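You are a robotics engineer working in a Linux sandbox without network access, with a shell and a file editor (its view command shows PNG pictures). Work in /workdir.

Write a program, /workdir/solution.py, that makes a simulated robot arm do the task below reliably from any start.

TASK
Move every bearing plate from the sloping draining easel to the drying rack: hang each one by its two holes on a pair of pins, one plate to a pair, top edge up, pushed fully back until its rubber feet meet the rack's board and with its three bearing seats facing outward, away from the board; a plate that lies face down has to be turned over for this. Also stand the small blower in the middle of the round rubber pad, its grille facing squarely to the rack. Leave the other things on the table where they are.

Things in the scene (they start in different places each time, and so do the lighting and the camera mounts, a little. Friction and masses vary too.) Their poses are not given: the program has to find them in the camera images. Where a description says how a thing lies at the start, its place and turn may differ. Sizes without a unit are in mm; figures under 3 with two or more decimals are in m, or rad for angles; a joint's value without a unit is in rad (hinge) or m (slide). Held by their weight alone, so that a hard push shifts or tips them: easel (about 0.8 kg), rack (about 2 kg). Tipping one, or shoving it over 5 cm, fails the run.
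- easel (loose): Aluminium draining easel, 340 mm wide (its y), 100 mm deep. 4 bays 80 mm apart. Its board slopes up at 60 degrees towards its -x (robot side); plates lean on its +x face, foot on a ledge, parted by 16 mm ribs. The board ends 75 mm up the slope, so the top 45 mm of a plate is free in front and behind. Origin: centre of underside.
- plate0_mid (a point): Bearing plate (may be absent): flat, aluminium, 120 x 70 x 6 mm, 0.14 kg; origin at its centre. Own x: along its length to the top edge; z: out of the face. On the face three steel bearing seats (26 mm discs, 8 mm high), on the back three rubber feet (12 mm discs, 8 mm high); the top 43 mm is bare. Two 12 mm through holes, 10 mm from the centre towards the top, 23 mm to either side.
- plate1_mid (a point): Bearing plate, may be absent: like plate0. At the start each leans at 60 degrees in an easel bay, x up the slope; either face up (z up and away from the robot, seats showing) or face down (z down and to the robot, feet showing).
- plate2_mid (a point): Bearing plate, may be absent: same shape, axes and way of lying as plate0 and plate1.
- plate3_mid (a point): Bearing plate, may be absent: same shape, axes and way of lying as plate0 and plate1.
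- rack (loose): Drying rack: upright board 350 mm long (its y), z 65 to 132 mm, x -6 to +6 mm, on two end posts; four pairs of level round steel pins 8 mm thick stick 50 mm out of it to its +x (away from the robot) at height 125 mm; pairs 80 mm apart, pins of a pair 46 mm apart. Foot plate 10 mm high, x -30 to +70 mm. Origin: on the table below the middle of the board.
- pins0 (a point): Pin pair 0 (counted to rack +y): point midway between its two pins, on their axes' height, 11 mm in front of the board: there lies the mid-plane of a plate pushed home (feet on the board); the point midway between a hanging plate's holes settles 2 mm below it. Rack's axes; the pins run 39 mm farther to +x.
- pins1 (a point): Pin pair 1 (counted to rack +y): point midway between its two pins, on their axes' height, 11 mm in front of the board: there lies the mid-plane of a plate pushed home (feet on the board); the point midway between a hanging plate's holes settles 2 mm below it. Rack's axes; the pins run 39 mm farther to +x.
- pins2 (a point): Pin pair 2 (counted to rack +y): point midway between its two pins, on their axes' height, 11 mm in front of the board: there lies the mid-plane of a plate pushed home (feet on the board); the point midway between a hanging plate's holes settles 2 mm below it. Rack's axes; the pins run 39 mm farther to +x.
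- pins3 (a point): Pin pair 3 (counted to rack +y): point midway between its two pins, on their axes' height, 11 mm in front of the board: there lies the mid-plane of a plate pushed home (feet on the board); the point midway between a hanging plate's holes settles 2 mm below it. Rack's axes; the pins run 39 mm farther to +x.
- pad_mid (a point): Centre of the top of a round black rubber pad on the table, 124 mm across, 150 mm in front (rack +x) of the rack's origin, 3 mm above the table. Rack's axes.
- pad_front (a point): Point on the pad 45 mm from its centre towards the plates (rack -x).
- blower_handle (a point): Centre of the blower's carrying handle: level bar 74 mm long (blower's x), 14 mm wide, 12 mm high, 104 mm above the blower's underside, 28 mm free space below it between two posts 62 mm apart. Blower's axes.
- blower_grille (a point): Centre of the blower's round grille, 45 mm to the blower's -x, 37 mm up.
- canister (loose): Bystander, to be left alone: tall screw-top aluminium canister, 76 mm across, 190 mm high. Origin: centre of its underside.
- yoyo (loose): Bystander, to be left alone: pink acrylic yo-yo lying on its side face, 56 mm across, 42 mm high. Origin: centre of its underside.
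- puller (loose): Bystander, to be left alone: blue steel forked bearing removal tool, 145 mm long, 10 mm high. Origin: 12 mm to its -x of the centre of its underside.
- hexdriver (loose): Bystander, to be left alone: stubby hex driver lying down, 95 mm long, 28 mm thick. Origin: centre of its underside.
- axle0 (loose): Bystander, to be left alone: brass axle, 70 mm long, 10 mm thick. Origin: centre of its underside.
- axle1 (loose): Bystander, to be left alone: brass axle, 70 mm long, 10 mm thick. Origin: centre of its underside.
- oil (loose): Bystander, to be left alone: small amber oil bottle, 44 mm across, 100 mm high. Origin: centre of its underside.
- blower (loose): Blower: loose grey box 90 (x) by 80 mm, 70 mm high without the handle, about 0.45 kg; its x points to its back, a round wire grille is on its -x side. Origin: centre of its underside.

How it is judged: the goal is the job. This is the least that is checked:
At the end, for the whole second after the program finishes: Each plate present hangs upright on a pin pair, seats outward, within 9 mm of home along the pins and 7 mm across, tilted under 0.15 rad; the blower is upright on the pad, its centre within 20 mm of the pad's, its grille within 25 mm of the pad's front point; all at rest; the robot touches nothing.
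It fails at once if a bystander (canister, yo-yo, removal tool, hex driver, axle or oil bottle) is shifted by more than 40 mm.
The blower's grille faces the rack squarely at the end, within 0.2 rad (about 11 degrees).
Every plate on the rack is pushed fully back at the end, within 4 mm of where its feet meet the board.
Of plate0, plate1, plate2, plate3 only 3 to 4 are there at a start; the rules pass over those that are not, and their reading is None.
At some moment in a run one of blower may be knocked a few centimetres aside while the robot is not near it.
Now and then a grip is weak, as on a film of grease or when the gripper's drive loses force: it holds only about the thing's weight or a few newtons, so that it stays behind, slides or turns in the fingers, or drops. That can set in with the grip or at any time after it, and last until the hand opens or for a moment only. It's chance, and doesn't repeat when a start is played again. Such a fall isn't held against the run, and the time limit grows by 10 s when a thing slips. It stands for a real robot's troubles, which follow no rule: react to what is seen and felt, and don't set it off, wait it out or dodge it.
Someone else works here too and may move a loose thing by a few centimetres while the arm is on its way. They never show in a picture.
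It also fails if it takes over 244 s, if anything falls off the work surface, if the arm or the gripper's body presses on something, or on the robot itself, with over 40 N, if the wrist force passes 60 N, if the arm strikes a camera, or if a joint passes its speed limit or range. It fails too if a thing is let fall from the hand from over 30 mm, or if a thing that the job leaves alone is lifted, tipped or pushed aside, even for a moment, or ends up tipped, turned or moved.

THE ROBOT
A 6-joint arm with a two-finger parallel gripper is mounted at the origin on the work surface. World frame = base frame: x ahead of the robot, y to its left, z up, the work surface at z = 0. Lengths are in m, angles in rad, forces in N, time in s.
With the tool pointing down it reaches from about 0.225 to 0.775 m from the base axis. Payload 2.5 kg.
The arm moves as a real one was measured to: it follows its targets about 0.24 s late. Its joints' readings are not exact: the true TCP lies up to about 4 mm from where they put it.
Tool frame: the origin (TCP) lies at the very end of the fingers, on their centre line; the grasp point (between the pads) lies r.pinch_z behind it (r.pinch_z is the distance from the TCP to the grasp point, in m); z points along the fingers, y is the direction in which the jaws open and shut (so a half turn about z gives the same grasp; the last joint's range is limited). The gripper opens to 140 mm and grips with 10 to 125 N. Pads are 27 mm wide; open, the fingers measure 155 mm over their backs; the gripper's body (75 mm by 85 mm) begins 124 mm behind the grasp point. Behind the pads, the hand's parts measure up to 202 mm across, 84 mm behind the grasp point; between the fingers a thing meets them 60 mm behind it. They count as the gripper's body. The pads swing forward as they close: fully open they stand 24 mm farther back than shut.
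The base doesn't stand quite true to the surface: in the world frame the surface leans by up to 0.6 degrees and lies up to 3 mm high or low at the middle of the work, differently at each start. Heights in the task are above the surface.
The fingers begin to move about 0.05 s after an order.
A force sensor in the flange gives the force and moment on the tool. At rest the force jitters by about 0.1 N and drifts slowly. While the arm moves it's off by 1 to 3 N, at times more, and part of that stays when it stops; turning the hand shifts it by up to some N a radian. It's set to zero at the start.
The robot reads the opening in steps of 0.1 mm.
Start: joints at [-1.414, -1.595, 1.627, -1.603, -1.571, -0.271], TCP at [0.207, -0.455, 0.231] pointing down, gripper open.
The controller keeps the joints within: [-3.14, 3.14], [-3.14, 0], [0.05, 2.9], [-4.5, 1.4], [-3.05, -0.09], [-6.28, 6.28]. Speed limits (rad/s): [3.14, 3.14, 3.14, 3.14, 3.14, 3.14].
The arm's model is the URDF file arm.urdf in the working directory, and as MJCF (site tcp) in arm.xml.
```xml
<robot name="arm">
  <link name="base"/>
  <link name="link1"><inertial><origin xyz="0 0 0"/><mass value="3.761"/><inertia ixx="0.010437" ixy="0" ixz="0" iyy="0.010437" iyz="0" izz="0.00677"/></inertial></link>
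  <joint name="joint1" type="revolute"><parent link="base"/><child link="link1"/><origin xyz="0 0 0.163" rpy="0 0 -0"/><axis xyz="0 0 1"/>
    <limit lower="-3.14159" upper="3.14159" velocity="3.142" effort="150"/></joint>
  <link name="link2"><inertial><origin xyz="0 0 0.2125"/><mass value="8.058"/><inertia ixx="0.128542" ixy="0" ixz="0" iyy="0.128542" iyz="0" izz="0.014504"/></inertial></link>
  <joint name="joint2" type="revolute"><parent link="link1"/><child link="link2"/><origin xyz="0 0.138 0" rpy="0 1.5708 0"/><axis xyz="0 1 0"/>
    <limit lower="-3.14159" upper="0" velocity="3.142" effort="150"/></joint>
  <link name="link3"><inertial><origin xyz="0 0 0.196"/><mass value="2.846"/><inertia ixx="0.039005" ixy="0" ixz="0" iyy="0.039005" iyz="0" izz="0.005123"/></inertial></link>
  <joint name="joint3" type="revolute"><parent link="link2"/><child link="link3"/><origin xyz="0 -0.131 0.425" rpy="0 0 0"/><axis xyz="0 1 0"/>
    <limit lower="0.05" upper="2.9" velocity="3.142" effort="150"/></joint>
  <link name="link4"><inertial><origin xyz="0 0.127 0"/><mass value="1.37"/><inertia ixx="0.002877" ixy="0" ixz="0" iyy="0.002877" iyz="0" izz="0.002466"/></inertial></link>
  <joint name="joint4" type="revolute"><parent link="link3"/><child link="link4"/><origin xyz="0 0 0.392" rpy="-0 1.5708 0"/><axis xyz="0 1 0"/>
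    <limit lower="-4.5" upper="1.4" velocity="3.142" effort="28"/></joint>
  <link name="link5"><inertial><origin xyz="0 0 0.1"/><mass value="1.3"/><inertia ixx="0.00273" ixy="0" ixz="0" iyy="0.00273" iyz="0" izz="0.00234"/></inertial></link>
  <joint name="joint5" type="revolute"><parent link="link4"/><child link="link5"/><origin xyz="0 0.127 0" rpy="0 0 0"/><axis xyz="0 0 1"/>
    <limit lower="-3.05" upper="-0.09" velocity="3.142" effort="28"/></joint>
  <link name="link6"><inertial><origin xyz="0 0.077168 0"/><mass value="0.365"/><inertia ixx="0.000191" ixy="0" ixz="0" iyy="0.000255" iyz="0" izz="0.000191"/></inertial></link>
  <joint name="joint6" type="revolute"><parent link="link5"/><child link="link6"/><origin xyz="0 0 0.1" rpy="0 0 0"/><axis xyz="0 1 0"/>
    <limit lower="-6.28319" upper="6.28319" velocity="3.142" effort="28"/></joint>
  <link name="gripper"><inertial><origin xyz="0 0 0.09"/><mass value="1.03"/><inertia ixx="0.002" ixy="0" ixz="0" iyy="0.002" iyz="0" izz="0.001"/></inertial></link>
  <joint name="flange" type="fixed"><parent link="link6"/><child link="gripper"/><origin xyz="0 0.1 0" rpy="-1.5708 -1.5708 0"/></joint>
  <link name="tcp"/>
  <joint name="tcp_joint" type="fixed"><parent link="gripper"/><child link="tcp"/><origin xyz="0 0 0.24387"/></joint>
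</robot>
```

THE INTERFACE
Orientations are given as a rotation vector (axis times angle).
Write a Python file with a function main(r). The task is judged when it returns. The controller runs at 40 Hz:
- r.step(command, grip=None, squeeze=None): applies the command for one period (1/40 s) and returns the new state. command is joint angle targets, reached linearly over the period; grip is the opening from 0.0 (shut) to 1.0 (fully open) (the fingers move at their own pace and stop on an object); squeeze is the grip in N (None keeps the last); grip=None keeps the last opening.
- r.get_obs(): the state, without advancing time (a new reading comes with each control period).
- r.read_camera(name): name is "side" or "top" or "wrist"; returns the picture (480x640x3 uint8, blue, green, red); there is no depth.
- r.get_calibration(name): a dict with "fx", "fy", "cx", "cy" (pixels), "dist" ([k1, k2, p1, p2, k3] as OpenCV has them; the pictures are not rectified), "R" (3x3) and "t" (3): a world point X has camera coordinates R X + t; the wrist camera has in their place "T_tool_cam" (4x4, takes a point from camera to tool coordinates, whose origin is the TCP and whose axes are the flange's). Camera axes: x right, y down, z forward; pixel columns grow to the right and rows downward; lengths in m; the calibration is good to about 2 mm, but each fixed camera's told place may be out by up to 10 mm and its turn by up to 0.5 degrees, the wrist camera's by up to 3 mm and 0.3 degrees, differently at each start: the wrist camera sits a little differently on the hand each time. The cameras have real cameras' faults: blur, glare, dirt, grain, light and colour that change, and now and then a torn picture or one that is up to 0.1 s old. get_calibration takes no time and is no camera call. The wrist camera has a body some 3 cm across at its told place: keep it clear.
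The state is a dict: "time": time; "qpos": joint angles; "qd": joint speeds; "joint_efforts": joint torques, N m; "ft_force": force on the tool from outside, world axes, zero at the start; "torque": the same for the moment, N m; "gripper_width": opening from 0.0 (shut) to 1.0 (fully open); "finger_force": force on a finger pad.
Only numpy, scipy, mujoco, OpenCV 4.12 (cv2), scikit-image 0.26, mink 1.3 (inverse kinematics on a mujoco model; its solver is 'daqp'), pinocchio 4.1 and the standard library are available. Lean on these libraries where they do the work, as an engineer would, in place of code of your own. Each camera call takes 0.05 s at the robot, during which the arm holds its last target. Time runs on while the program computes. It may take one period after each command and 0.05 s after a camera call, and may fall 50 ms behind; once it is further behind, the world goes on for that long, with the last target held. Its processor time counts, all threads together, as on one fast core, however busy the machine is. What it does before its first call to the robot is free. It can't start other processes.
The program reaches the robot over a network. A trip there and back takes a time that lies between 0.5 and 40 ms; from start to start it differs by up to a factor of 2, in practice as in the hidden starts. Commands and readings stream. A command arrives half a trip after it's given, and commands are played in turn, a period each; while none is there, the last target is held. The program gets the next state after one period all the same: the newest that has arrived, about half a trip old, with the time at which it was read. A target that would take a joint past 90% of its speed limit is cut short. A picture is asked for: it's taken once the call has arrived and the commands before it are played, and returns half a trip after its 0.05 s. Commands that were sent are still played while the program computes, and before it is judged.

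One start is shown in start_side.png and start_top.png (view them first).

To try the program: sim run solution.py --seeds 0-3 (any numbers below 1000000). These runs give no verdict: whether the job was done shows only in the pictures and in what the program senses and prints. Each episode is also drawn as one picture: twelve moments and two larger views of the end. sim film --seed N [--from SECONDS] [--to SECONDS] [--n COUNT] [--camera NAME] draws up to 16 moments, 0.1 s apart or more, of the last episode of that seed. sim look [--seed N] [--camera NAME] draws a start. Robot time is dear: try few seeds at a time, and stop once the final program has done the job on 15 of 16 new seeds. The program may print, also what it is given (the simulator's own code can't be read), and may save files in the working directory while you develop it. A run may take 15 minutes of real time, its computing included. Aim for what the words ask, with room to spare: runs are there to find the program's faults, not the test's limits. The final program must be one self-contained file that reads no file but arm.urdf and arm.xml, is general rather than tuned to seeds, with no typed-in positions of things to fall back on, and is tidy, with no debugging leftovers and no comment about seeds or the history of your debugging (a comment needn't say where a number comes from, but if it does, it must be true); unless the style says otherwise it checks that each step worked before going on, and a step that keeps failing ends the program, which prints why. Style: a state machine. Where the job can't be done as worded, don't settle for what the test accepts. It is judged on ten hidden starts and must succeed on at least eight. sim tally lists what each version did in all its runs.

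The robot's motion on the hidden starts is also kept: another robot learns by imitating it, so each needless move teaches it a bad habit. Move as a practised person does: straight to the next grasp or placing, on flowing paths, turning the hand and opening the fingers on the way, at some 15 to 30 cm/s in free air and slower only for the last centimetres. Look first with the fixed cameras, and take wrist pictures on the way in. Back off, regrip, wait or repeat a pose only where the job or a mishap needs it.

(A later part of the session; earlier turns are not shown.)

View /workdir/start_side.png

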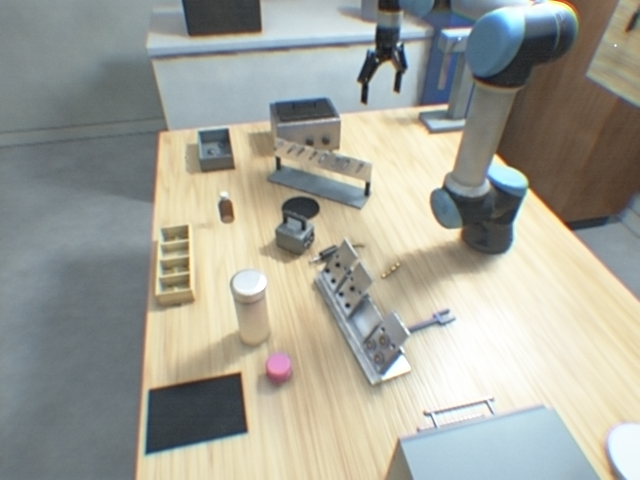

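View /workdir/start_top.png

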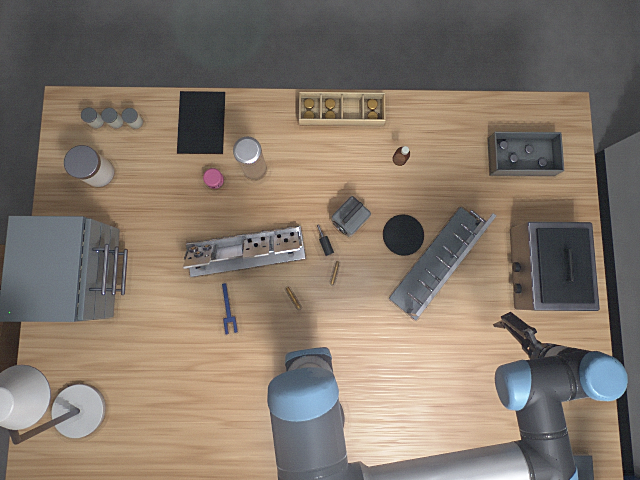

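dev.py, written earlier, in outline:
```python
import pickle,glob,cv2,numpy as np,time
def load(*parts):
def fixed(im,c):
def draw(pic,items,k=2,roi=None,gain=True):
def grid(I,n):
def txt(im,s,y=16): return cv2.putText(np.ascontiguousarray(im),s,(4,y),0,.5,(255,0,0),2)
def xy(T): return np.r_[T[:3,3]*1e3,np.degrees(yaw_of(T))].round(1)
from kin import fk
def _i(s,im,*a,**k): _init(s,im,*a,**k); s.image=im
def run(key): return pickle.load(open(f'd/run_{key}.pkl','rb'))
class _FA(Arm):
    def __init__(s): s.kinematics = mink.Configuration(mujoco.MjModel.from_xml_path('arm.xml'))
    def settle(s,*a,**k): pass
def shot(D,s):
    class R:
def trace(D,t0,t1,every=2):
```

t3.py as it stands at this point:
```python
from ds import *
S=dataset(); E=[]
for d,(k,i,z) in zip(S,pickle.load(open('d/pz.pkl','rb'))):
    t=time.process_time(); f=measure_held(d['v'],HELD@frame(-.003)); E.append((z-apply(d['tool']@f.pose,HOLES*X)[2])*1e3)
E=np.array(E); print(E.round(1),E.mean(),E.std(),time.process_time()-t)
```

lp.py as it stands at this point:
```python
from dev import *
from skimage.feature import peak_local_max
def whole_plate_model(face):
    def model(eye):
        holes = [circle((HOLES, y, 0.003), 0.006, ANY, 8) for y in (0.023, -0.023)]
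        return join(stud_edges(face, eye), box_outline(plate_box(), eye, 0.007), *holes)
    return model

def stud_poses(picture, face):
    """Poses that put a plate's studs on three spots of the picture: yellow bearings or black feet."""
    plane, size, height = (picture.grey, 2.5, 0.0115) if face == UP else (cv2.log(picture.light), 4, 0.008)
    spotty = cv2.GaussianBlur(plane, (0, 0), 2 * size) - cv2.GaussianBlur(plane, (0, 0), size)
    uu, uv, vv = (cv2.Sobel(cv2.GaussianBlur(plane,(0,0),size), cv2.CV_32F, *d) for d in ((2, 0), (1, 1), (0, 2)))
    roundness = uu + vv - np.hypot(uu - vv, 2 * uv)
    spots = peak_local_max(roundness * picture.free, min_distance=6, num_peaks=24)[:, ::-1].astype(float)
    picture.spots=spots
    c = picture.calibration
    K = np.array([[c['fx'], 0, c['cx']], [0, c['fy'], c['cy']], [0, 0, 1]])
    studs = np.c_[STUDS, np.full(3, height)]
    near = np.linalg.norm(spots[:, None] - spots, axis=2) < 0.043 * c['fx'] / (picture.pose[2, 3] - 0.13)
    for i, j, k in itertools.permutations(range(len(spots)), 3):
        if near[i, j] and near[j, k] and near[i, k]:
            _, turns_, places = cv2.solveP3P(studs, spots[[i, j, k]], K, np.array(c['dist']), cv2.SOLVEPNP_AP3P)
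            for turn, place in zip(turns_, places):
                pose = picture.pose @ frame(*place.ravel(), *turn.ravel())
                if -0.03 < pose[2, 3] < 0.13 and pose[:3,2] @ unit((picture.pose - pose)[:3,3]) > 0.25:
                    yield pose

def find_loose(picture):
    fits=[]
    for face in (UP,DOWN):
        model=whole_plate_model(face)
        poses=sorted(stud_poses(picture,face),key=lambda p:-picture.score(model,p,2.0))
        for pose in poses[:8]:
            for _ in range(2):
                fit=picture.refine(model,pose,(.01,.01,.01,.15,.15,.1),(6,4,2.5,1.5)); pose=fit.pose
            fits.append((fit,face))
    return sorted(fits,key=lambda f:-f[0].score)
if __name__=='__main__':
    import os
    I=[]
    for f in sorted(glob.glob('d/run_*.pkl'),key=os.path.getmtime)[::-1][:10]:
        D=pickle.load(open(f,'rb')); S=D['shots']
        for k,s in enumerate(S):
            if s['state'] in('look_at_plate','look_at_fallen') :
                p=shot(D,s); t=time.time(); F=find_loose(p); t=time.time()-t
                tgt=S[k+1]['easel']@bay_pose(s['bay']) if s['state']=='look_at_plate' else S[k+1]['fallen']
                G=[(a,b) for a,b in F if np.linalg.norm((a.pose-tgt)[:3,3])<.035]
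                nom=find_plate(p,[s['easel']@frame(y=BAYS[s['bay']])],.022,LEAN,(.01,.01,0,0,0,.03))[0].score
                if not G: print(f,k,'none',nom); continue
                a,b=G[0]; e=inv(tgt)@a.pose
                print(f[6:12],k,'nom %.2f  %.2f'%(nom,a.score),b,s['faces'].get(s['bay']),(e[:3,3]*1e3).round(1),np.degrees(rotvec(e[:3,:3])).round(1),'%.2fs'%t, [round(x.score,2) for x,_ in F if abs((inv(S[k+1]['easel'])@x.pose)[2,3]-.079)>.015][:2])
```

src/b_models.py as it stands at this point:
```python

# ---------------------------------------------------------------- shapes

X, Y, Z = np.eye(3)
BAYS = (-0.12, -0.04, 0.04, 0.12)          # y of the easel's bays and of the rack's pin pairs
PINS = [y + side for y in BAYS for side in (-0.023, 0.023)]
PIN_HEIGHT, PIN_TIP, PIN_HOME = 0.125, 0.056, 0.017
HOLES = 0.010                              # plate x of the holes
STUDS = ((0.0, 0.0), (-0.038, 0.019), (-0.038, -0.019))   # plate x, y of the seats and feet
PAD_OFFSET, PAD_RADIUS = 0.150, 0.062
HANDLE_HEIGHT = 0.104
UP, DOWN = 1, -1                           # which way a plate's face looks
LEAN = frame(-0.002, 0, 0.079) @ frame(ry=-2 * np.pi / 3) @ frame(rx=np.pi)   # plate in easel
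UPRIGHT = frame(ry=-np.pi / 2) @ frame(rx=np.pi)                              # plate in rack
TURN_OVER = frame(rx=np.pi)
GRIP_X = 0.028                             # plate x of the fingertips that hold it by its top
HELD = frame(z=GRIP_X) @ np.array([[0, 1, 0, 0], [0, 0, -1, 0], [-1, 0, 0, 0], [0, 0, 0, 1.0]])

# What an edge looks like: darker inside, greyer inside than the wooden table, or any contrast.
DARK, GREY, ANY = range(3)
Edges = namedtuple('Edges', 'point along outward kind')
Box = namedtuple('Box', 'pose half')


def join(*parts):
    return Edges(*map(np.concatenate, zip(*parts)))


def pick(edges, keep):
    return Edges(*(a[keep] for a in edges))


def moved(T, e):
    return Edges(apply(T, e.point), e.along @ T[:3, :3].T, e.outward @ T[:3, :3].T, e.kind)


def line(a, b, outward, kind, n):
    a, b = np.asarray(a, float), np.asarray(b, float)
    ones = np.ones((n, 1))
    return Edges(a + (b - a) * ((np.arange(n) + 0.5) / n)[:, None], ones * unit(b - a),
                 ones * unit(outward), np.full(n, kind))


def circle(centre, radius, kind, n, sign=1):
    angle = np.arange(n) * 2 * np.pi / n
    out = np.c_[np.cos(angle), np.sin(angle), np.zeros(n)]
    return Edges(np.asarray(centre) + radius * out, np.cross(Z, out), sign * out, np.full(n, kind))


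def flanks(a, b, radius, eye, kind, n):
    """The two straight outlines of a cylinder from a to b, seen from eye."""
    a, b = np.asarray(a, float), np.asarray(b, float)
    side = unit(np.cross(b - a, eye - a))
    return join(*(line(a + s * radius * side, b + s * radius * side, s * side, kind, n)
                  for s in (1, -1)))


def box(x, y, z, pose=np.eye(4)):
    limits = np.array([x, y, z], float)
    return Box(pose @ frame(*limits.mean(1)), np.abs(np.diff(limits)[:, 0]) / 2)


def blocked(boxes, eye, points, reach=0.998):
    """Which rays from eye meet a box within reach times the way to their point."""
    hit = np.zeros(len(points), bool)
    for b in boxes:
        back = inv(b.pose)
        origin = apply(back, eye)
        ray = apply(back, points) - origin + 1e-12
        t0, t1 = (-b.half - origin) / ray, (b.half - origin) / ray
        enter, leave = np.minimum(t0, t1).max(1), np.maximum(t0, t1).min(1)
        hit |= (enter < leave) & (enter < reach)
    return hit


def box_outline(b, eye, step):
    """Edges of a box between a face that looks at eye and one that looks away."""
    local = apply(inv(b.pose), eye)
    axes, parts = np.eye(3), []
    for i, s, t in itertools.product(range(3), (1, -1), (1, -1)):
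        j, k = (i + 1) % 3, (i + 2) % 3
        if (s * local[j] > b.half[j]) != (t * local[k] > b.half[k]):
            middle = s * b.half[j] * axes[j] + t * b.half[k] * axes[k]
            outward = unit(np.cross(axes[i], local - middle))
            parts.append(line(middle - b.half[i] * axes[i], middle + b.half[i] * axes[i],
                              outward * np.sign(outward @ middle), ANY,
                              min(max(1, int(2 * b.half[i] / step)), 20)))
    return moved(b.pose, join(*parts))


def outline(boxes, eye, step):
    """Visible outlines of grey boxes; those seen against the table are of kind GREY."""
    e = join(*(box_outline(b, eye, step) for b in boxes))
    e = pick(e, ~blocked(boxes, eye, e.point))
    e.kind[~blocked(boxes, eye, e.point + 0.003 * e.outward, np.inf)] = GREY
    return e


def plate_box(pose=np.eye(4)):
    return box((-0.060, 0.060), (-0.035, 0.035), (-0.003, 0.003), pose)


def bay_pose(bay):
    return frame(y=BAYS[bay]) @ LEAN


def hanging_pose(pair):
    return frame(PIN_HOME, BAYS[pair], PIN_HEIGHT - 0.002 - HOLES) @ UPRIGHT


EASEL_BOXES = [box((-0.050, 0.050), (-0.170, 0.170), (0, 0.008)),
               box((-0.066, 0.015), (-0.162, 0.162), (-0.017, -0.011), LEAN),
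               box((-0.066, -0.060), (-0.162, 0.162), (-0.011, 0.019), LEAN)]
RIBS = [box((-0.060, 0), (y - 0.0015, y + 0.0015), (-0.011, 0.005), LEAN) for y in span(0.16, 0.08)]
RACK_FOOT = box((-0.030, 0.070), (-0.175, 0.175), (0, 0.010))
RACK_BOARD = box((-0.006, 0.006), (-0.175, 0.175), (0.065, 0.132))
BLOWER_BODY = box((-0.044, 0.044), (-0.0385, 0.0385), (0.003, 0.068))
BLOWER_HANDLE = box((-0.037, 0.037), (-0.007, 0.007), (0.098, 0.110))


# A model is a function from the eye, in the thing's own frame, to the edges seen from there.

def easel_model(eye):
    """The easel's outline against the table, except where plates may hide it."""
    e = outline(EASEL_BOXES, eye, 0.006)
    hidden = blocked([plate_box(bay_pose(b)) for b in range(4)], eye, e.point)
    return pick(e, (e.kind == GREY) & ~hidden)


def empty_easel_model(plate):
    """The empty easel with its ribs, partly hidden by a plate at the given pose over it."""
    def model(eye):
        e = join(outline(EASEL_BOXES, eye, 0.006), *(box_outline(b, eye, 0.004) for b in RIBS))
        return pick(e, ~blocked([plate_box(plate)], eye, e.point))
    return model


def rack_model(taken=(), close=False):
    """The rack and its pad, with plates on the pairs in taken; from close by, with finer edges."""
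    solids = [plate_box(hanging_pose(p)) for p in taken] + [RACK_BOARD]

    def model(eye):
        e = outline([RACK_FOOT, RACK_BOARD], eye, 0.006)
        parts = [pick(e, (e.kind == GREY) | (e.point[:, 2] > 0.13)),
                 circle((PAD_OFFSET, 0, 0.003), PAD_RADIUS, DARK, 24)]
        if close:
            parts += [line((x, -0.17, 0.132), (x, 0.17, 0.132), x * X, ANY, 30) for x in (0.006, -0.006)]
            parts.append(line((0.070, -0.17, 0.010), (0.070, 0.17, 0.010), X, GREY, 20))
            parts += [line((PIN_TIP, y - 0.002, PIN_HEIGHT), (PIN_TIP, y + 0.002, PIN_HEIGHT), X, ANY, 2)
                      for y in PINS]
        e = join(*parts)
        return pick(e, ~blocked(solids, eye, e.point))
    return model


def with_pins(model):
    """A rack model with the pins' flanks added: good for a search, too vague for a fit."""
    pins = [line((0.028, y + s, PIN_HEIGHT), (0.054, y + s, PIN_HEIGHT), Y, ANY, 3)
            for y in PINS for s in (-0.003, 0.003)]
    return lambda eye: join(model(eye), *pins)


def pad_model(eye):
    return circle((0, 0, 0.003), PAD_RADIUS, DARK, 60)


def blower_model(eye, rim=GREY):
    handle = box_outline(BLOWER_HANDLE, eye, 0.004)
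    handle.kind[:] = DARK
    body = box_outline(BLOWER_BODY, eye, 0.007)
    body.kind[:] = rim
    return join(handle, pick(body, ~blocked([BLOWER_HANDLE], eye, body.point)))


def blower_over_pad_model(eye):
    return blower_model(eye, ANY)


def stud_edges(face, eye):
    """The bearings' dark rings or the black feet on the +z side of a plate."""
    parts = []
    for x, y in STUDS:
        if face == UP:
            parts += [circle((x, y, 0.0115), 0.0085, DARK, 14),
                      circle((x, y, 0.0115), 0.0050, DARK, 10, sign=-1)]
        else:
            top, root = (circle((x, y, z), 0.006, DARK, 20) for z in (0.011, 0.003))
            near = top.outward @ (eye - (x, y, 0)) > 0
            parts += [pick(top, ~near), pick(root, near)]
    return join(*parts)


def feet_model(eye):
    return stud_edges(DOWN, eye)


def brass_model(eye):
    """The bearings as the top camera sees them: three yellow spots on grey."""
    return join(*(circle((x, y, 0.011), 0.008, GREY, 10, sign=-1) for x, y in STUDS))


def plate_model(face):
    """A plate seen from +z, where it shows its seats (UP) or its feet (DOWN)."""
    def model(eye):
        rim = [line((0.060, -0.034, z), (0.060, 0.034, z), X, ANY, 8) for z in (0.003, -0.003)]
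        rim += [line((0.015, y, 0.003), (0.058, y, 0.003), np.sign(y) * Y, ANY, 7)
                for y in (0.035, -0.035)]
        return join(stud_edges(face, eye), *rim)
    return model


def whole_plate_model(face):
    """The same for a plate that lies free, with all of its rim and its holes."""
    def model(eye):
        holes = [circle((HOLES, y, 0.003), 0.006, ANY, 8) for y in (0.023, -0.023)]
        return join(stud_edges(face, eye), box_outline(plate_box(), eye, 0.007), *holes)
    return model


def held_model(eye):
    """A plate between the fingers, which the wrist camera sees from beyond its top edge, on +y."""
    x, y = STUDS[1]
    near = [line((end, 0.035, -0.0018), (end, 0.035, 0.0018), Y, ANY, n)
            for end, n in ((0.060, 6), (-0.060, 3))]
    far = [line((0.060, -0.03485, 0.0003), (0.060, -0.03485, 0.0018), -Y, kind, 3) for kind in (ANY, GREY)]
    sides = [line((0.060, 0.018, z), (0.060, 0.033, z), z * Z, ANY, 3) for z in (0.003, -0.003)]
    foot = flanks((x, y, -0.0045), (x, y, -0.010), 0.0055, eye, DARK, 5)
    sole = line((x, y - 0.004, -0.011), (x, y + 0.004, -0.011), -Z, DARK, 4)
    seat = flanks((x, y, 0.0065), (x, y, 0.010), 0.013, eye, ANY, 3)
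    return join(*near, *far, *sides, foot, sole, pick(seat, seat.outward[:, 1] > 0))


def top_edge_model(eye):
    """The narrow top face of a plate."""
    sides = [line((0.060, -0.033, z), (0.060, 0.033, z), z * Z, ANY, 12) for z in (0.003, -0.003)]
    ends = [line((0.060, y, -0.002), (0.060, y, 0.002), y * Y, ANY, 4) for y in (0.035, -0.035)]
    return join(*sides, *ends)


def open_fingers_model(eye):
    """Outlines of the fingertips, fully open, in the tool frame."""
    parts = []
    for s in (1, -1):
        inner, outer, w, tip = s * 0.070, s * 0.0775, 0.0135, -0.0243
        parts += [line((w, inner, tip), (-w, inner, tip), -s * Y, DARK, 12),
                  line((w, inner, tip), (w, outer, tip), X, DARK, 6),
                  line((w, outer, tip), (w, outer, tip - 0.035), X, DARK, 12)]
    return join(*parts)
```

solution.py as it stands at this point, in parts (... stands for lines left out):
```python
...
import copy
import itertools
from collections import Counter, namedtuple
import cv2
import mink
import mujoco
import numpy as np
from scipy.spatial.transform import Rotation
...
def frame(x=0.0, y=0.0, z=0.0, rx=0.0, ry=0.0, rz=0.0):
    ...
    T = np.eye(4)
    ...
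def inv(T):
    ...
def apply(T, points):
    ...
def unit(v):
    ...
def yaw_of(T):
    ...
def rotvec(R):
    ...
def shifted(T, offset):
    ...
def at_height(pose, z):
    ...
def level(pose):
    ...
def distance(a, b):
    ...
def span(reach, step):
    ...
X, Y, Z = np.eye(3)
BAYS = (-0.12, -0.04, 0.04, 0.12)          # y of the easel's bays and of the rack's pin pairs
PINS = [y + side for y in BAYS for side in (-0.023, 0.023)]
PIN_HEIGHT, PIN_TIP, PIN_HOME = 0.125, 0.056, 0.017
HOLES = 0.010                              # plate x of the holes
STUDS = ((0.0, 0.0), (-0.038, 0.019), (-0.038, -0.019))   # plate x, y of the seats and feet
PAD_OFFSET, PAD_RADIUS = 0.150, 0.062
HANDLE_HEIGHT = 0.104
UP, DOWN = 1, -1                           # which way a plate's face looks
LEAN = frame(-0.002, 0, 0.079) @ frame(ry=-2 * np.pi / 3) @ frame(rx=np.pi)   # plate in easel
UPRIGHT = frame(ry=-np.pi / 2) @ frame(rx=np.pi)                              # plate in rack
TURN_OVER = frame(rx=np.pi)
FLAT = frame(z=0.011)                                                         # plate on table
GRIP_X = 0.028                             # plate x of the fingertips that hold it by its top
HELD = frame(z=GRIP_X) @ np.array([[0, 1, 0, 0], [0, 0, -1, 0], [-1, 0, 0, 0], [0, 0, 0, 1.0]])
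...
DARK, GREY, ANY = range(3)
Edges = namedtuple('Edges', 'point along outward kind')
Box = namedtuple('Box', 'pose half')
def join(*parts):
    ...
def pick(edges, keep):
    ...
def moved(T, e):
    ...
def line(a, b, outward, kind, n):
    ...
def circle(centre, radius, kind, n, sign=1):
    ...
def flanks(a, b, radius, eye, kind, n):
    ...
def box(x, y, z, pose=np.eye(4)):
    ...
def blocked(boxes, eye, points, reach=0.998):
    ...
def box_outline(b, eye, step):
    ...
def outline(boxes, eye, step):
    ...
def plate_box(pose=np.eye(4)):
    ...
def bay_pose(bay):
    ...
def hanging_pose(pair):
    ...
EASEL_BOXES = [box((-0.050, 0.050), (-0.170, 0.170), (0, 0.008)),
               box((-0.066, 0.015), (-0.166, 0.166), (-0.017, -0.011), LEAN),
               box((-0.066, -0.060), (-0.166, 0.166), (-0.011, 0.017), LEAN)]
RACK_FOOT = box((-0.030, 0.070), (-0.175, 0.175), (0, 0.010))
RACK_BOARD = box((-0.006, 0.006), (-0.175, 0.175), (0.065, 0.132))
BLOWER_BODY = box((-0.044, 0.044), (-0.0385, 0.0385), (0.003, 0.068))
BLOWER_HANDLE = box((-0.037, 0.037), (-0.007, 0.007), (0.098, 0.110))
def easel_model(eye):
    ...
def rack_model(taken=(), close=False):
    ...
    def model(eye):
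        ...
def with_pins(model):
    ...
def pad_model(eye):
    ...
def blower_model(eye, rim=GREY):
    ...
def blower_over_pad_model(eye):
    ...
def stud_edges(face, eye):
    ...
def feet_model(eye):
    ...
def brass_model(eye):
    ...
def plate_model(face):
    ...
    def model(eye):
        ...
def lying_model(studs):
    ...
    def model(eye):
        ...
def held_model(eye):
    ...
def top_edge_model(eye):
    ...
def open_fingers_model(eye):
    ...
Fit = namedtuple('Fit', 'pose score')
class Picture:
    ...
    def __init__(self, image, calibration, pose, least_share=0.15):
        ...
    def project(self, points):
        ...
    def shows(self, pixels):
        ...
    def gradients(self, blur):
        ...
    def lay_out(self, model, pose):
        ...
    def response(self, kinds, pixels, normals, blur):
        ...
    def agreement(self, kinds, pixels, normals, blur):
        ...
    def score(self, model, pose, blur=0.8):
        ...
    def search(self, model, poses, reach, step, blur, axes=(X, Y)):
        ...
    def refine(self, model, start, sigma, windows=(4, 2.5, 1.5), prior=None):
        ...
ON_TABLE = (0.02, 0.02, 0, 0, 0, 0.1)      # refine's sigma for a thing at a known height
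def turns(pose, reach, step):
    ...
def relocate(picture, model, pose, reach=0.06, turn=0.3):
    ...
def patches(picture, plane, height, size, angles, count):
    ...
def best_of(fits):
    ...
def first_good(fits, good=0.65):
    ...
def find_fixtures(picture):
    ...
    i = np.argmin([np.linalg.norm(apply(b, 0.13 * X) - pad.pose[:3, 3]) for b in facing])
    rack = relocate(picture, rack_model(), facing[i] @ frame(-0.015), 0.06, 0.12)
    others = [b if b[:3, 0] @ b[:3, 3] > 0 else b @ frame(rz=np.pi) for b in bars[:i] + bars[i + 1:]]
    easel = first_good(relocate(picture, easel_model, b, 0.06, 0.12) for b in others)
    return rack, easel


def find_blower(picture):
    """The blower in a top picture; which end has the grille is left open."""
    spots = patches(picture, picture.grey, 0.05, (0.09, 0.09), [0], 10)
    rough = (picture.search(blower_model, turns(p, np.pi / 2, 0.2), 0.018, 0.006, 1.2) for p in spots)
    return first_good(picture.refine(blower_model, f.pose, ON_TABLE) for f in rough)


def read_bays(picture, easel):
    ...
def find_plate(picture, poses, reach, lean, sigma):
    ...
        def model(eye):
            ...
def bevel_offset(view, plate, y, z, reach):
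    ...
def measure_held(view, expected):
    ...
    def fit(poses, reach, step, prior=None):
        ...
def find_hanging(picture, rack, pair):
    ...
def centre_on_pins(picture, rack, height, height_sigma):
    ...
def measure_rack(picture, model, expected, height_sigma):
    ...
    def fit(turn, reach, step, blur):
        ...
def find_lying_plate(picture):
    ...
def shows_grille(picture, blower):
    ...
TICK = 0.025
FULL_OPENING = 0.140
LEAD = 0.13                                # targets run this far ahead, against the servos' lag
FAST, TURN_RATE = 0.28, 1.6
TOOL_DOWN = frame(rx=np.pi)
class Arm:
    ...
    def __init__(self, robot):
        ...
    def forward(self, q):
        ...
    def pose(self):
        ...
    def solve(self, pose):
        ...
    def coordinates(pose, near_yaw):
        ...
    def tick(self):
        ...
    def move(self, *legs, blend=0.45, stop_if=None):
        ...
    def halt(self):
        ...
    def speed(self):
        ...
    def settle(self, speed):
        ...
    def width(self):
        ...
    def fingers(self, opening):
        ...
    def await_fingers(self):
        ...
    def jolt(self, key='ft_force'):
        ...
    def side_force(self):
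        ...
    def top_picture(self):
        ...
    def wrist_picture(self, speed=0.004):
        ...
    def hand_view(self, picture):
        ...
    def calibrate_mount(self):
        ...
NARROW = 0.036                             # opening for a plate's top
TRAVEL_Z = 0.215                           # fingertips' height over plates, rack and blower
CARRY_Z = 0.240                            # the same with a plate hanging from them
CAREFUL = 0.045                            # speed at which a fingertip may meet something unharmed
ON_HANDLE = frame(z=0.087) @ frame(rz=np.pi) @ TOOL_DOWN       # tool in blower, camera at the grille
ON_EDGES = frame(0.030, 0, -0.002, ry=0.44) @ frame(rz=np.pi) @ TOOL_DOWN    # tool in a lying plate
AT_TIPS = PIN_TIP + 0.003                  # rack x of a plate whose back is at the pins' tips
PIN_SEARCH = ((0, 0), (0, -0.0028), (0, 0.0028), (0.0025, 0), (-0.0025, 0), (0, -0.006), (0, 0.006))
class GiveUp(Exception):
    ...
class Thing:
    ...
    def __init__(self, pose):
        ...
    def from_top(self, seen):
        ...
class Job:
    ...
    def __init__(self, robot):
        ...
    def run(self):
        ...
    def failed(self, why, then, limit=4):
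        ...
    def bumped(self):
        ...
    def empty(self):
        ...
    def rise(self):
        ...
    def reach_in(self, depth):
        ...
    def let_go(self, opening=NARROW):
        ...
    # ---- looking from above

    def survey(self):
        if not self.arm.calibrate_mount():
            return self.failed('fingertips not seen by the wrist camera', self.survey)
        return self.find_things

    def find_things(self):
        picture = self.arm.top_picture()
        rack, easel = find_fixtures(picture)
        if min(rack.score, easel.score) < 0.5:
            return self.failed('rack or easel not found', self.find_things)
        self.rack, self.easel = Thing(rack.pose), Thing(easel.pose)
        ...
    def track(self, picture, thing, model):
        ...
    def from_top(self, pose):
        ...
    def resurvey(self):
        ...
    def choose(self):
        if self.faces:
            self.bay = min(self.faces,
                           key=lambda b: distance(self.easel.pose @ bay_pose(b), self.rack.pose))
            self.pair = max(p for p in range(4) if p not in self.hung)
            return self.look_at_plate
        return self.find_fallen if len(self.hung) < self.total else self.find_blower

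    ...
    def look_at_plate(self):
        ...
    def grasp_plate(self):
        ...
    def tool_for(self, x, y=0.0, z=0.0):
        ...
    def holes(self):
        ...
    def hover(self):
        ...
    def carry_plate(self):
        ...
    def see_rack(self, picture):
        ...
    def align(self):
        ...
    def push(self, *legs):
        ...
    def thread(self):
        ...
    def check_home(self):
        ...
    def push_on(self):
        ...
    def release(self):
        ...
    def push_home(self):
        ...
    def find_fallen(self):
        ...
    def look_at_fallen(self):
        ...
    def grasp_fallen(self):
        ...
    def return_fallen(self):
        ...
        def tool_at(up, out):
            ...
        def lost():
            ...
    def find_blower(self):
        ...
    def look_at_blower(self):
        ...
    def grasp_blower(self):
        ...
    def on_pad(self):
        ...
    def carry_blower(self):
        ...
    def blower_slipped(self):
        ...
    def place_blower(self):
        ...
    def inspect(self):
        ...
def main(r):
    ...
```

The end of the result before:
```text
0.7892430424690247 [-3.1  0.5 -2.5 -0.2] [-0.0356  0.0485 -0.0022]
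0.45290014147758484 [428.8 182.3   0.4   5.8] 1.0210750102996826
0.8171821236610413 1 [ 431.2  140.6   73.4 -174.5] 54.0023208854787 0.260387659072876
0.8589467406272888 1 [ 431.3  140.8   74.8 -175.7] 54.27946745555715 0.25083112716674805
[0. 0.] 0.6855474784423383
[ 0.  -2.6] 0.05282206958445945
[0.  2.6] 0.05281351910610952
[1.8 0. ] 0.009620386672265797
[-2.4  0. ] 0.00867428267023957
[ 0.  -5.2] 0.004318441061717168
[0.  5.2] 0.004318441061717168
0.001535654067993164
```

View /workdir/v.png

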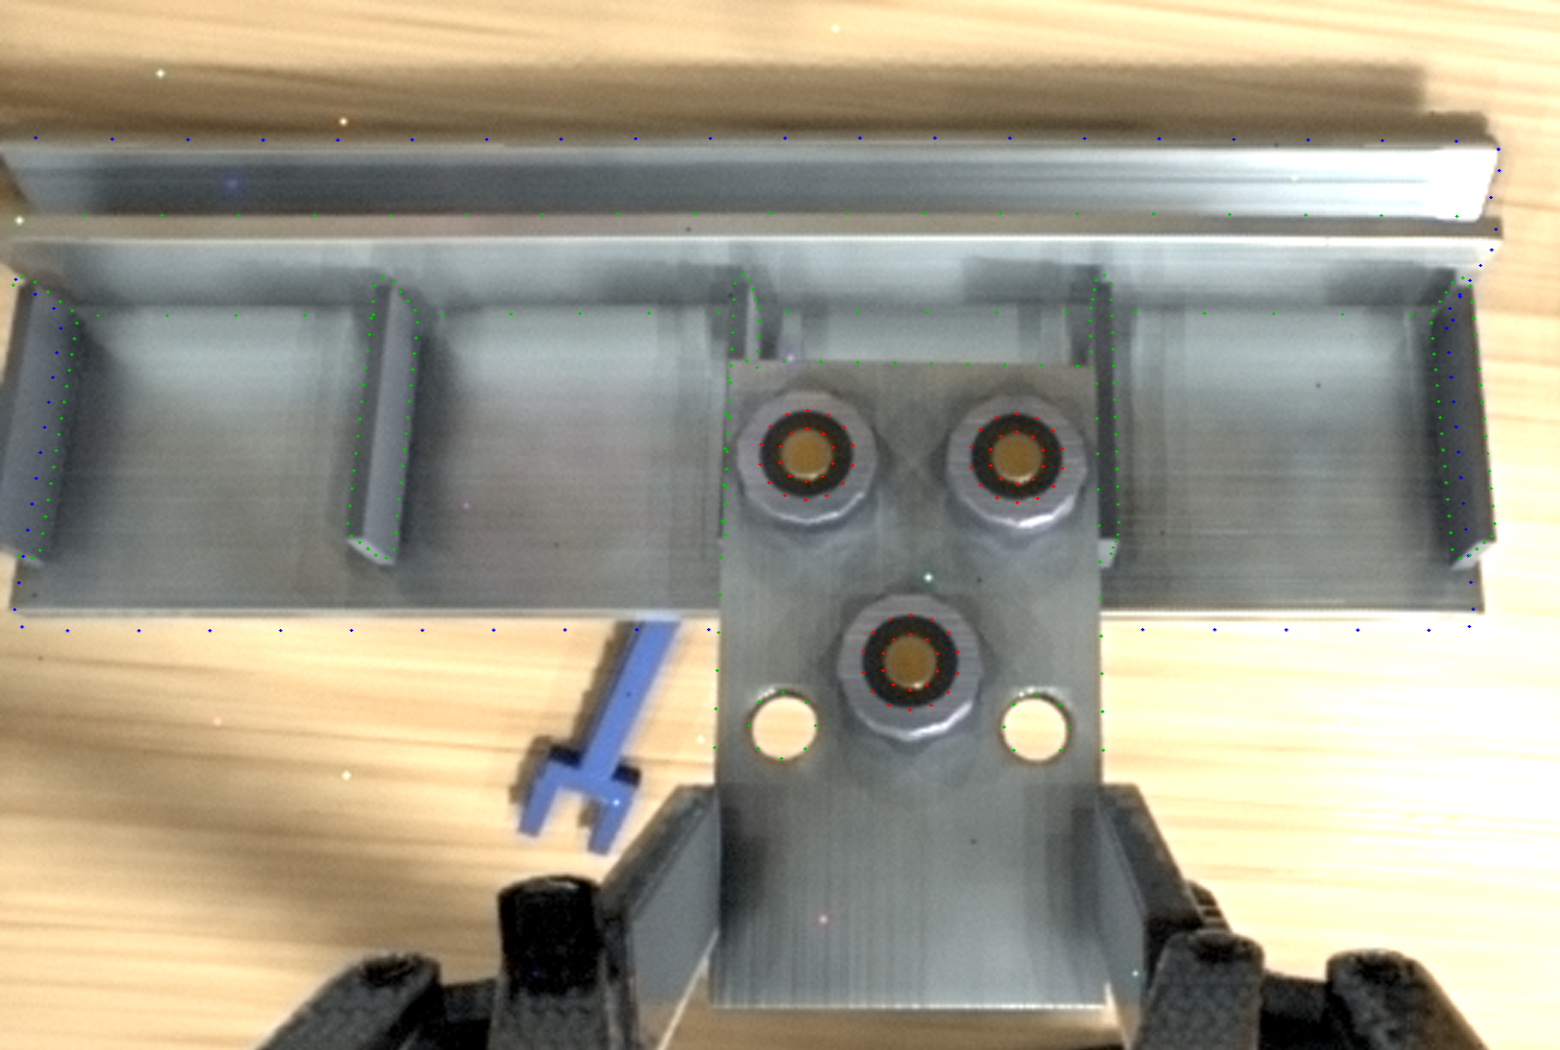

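```bash
cd /workdir; sed -i 's/box((-0.066, 0.015), (-0.162/box((-0.066, 0.013), (-0.162/' src/b_models.py; cat > t3.py <<'E'
from dev import *
import os
R={0:[],UP:[],DOWN:[]}
for f in sorted(glob.glob('d/run_*.pkl'),key=os.path.getmtime)[:-4]:
    D=pickle.load(open(f,'rb')); S=D['shots']
    tops=[s for s in S if s['cam']=='top']
    if len(tops)<4: continue
    rack,easel=find_fixtures(shot(D,tops[0])); first=[s for s in S if s['faces']][0]['faces']
    for s in tops:
        if s['state'] not in('find_things','find_blower'): continue
        p=shot(D,s); e=relocate(p,easel_model,easel.pose)
        for bay in range(4):
            a=[p.search(m,[e.pose@bay_pose(bay)],(.004,.006),.002,.8,(e.pose[:3,0],e.pose[:3,1])).score for m in (feet_model,brass_model)]
            R[first.get(bay,0) if s['state']=='find_things' else 0].append(a+[e.score])
for k,v in R.items(): v=np.array(v); print(k,len(v),v.min(0),v.max(0),np.sort(v[:,0]-v[:,1])[[0,1,-2,-1]], np.sort(v[:,:2],0)[-3:].T)
for f in sorted(glob.glob('d/start_*.pkl')):
    D=pickle.load(open(f,'rb')); break
print(D.keys() if hasattr(D,'keys') else type(D))
E
python3 t3.py
```

```text
0 70 [ 0.0236 -0.0131  0.7574] [0.3269 0.0941 0.9265] [0.0013 0.0565 0.2988 0.3126] [[0.3107 0.3119 0.3269]
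 [0.085  0.0889 0.0941]]
1 21 [0.2001 0.3761 0.8163] [0.6874 0.7911 0.9265] [-0.4865 -0.4243  0.0733  0.2165] [[0.5956 0.5997 0.6874]
 [0.768  0.788  0.7911]]
-1 21 [ 0.7628 -0.037   0.8163] [0.9217 0.1419 0.9265] [0.6769 0.7148 0.9115 0.9392] [[0.9055 0.9135 0.9217]
 [0.1094 0.1363 0.1419]]
<class 'tuple'>
```

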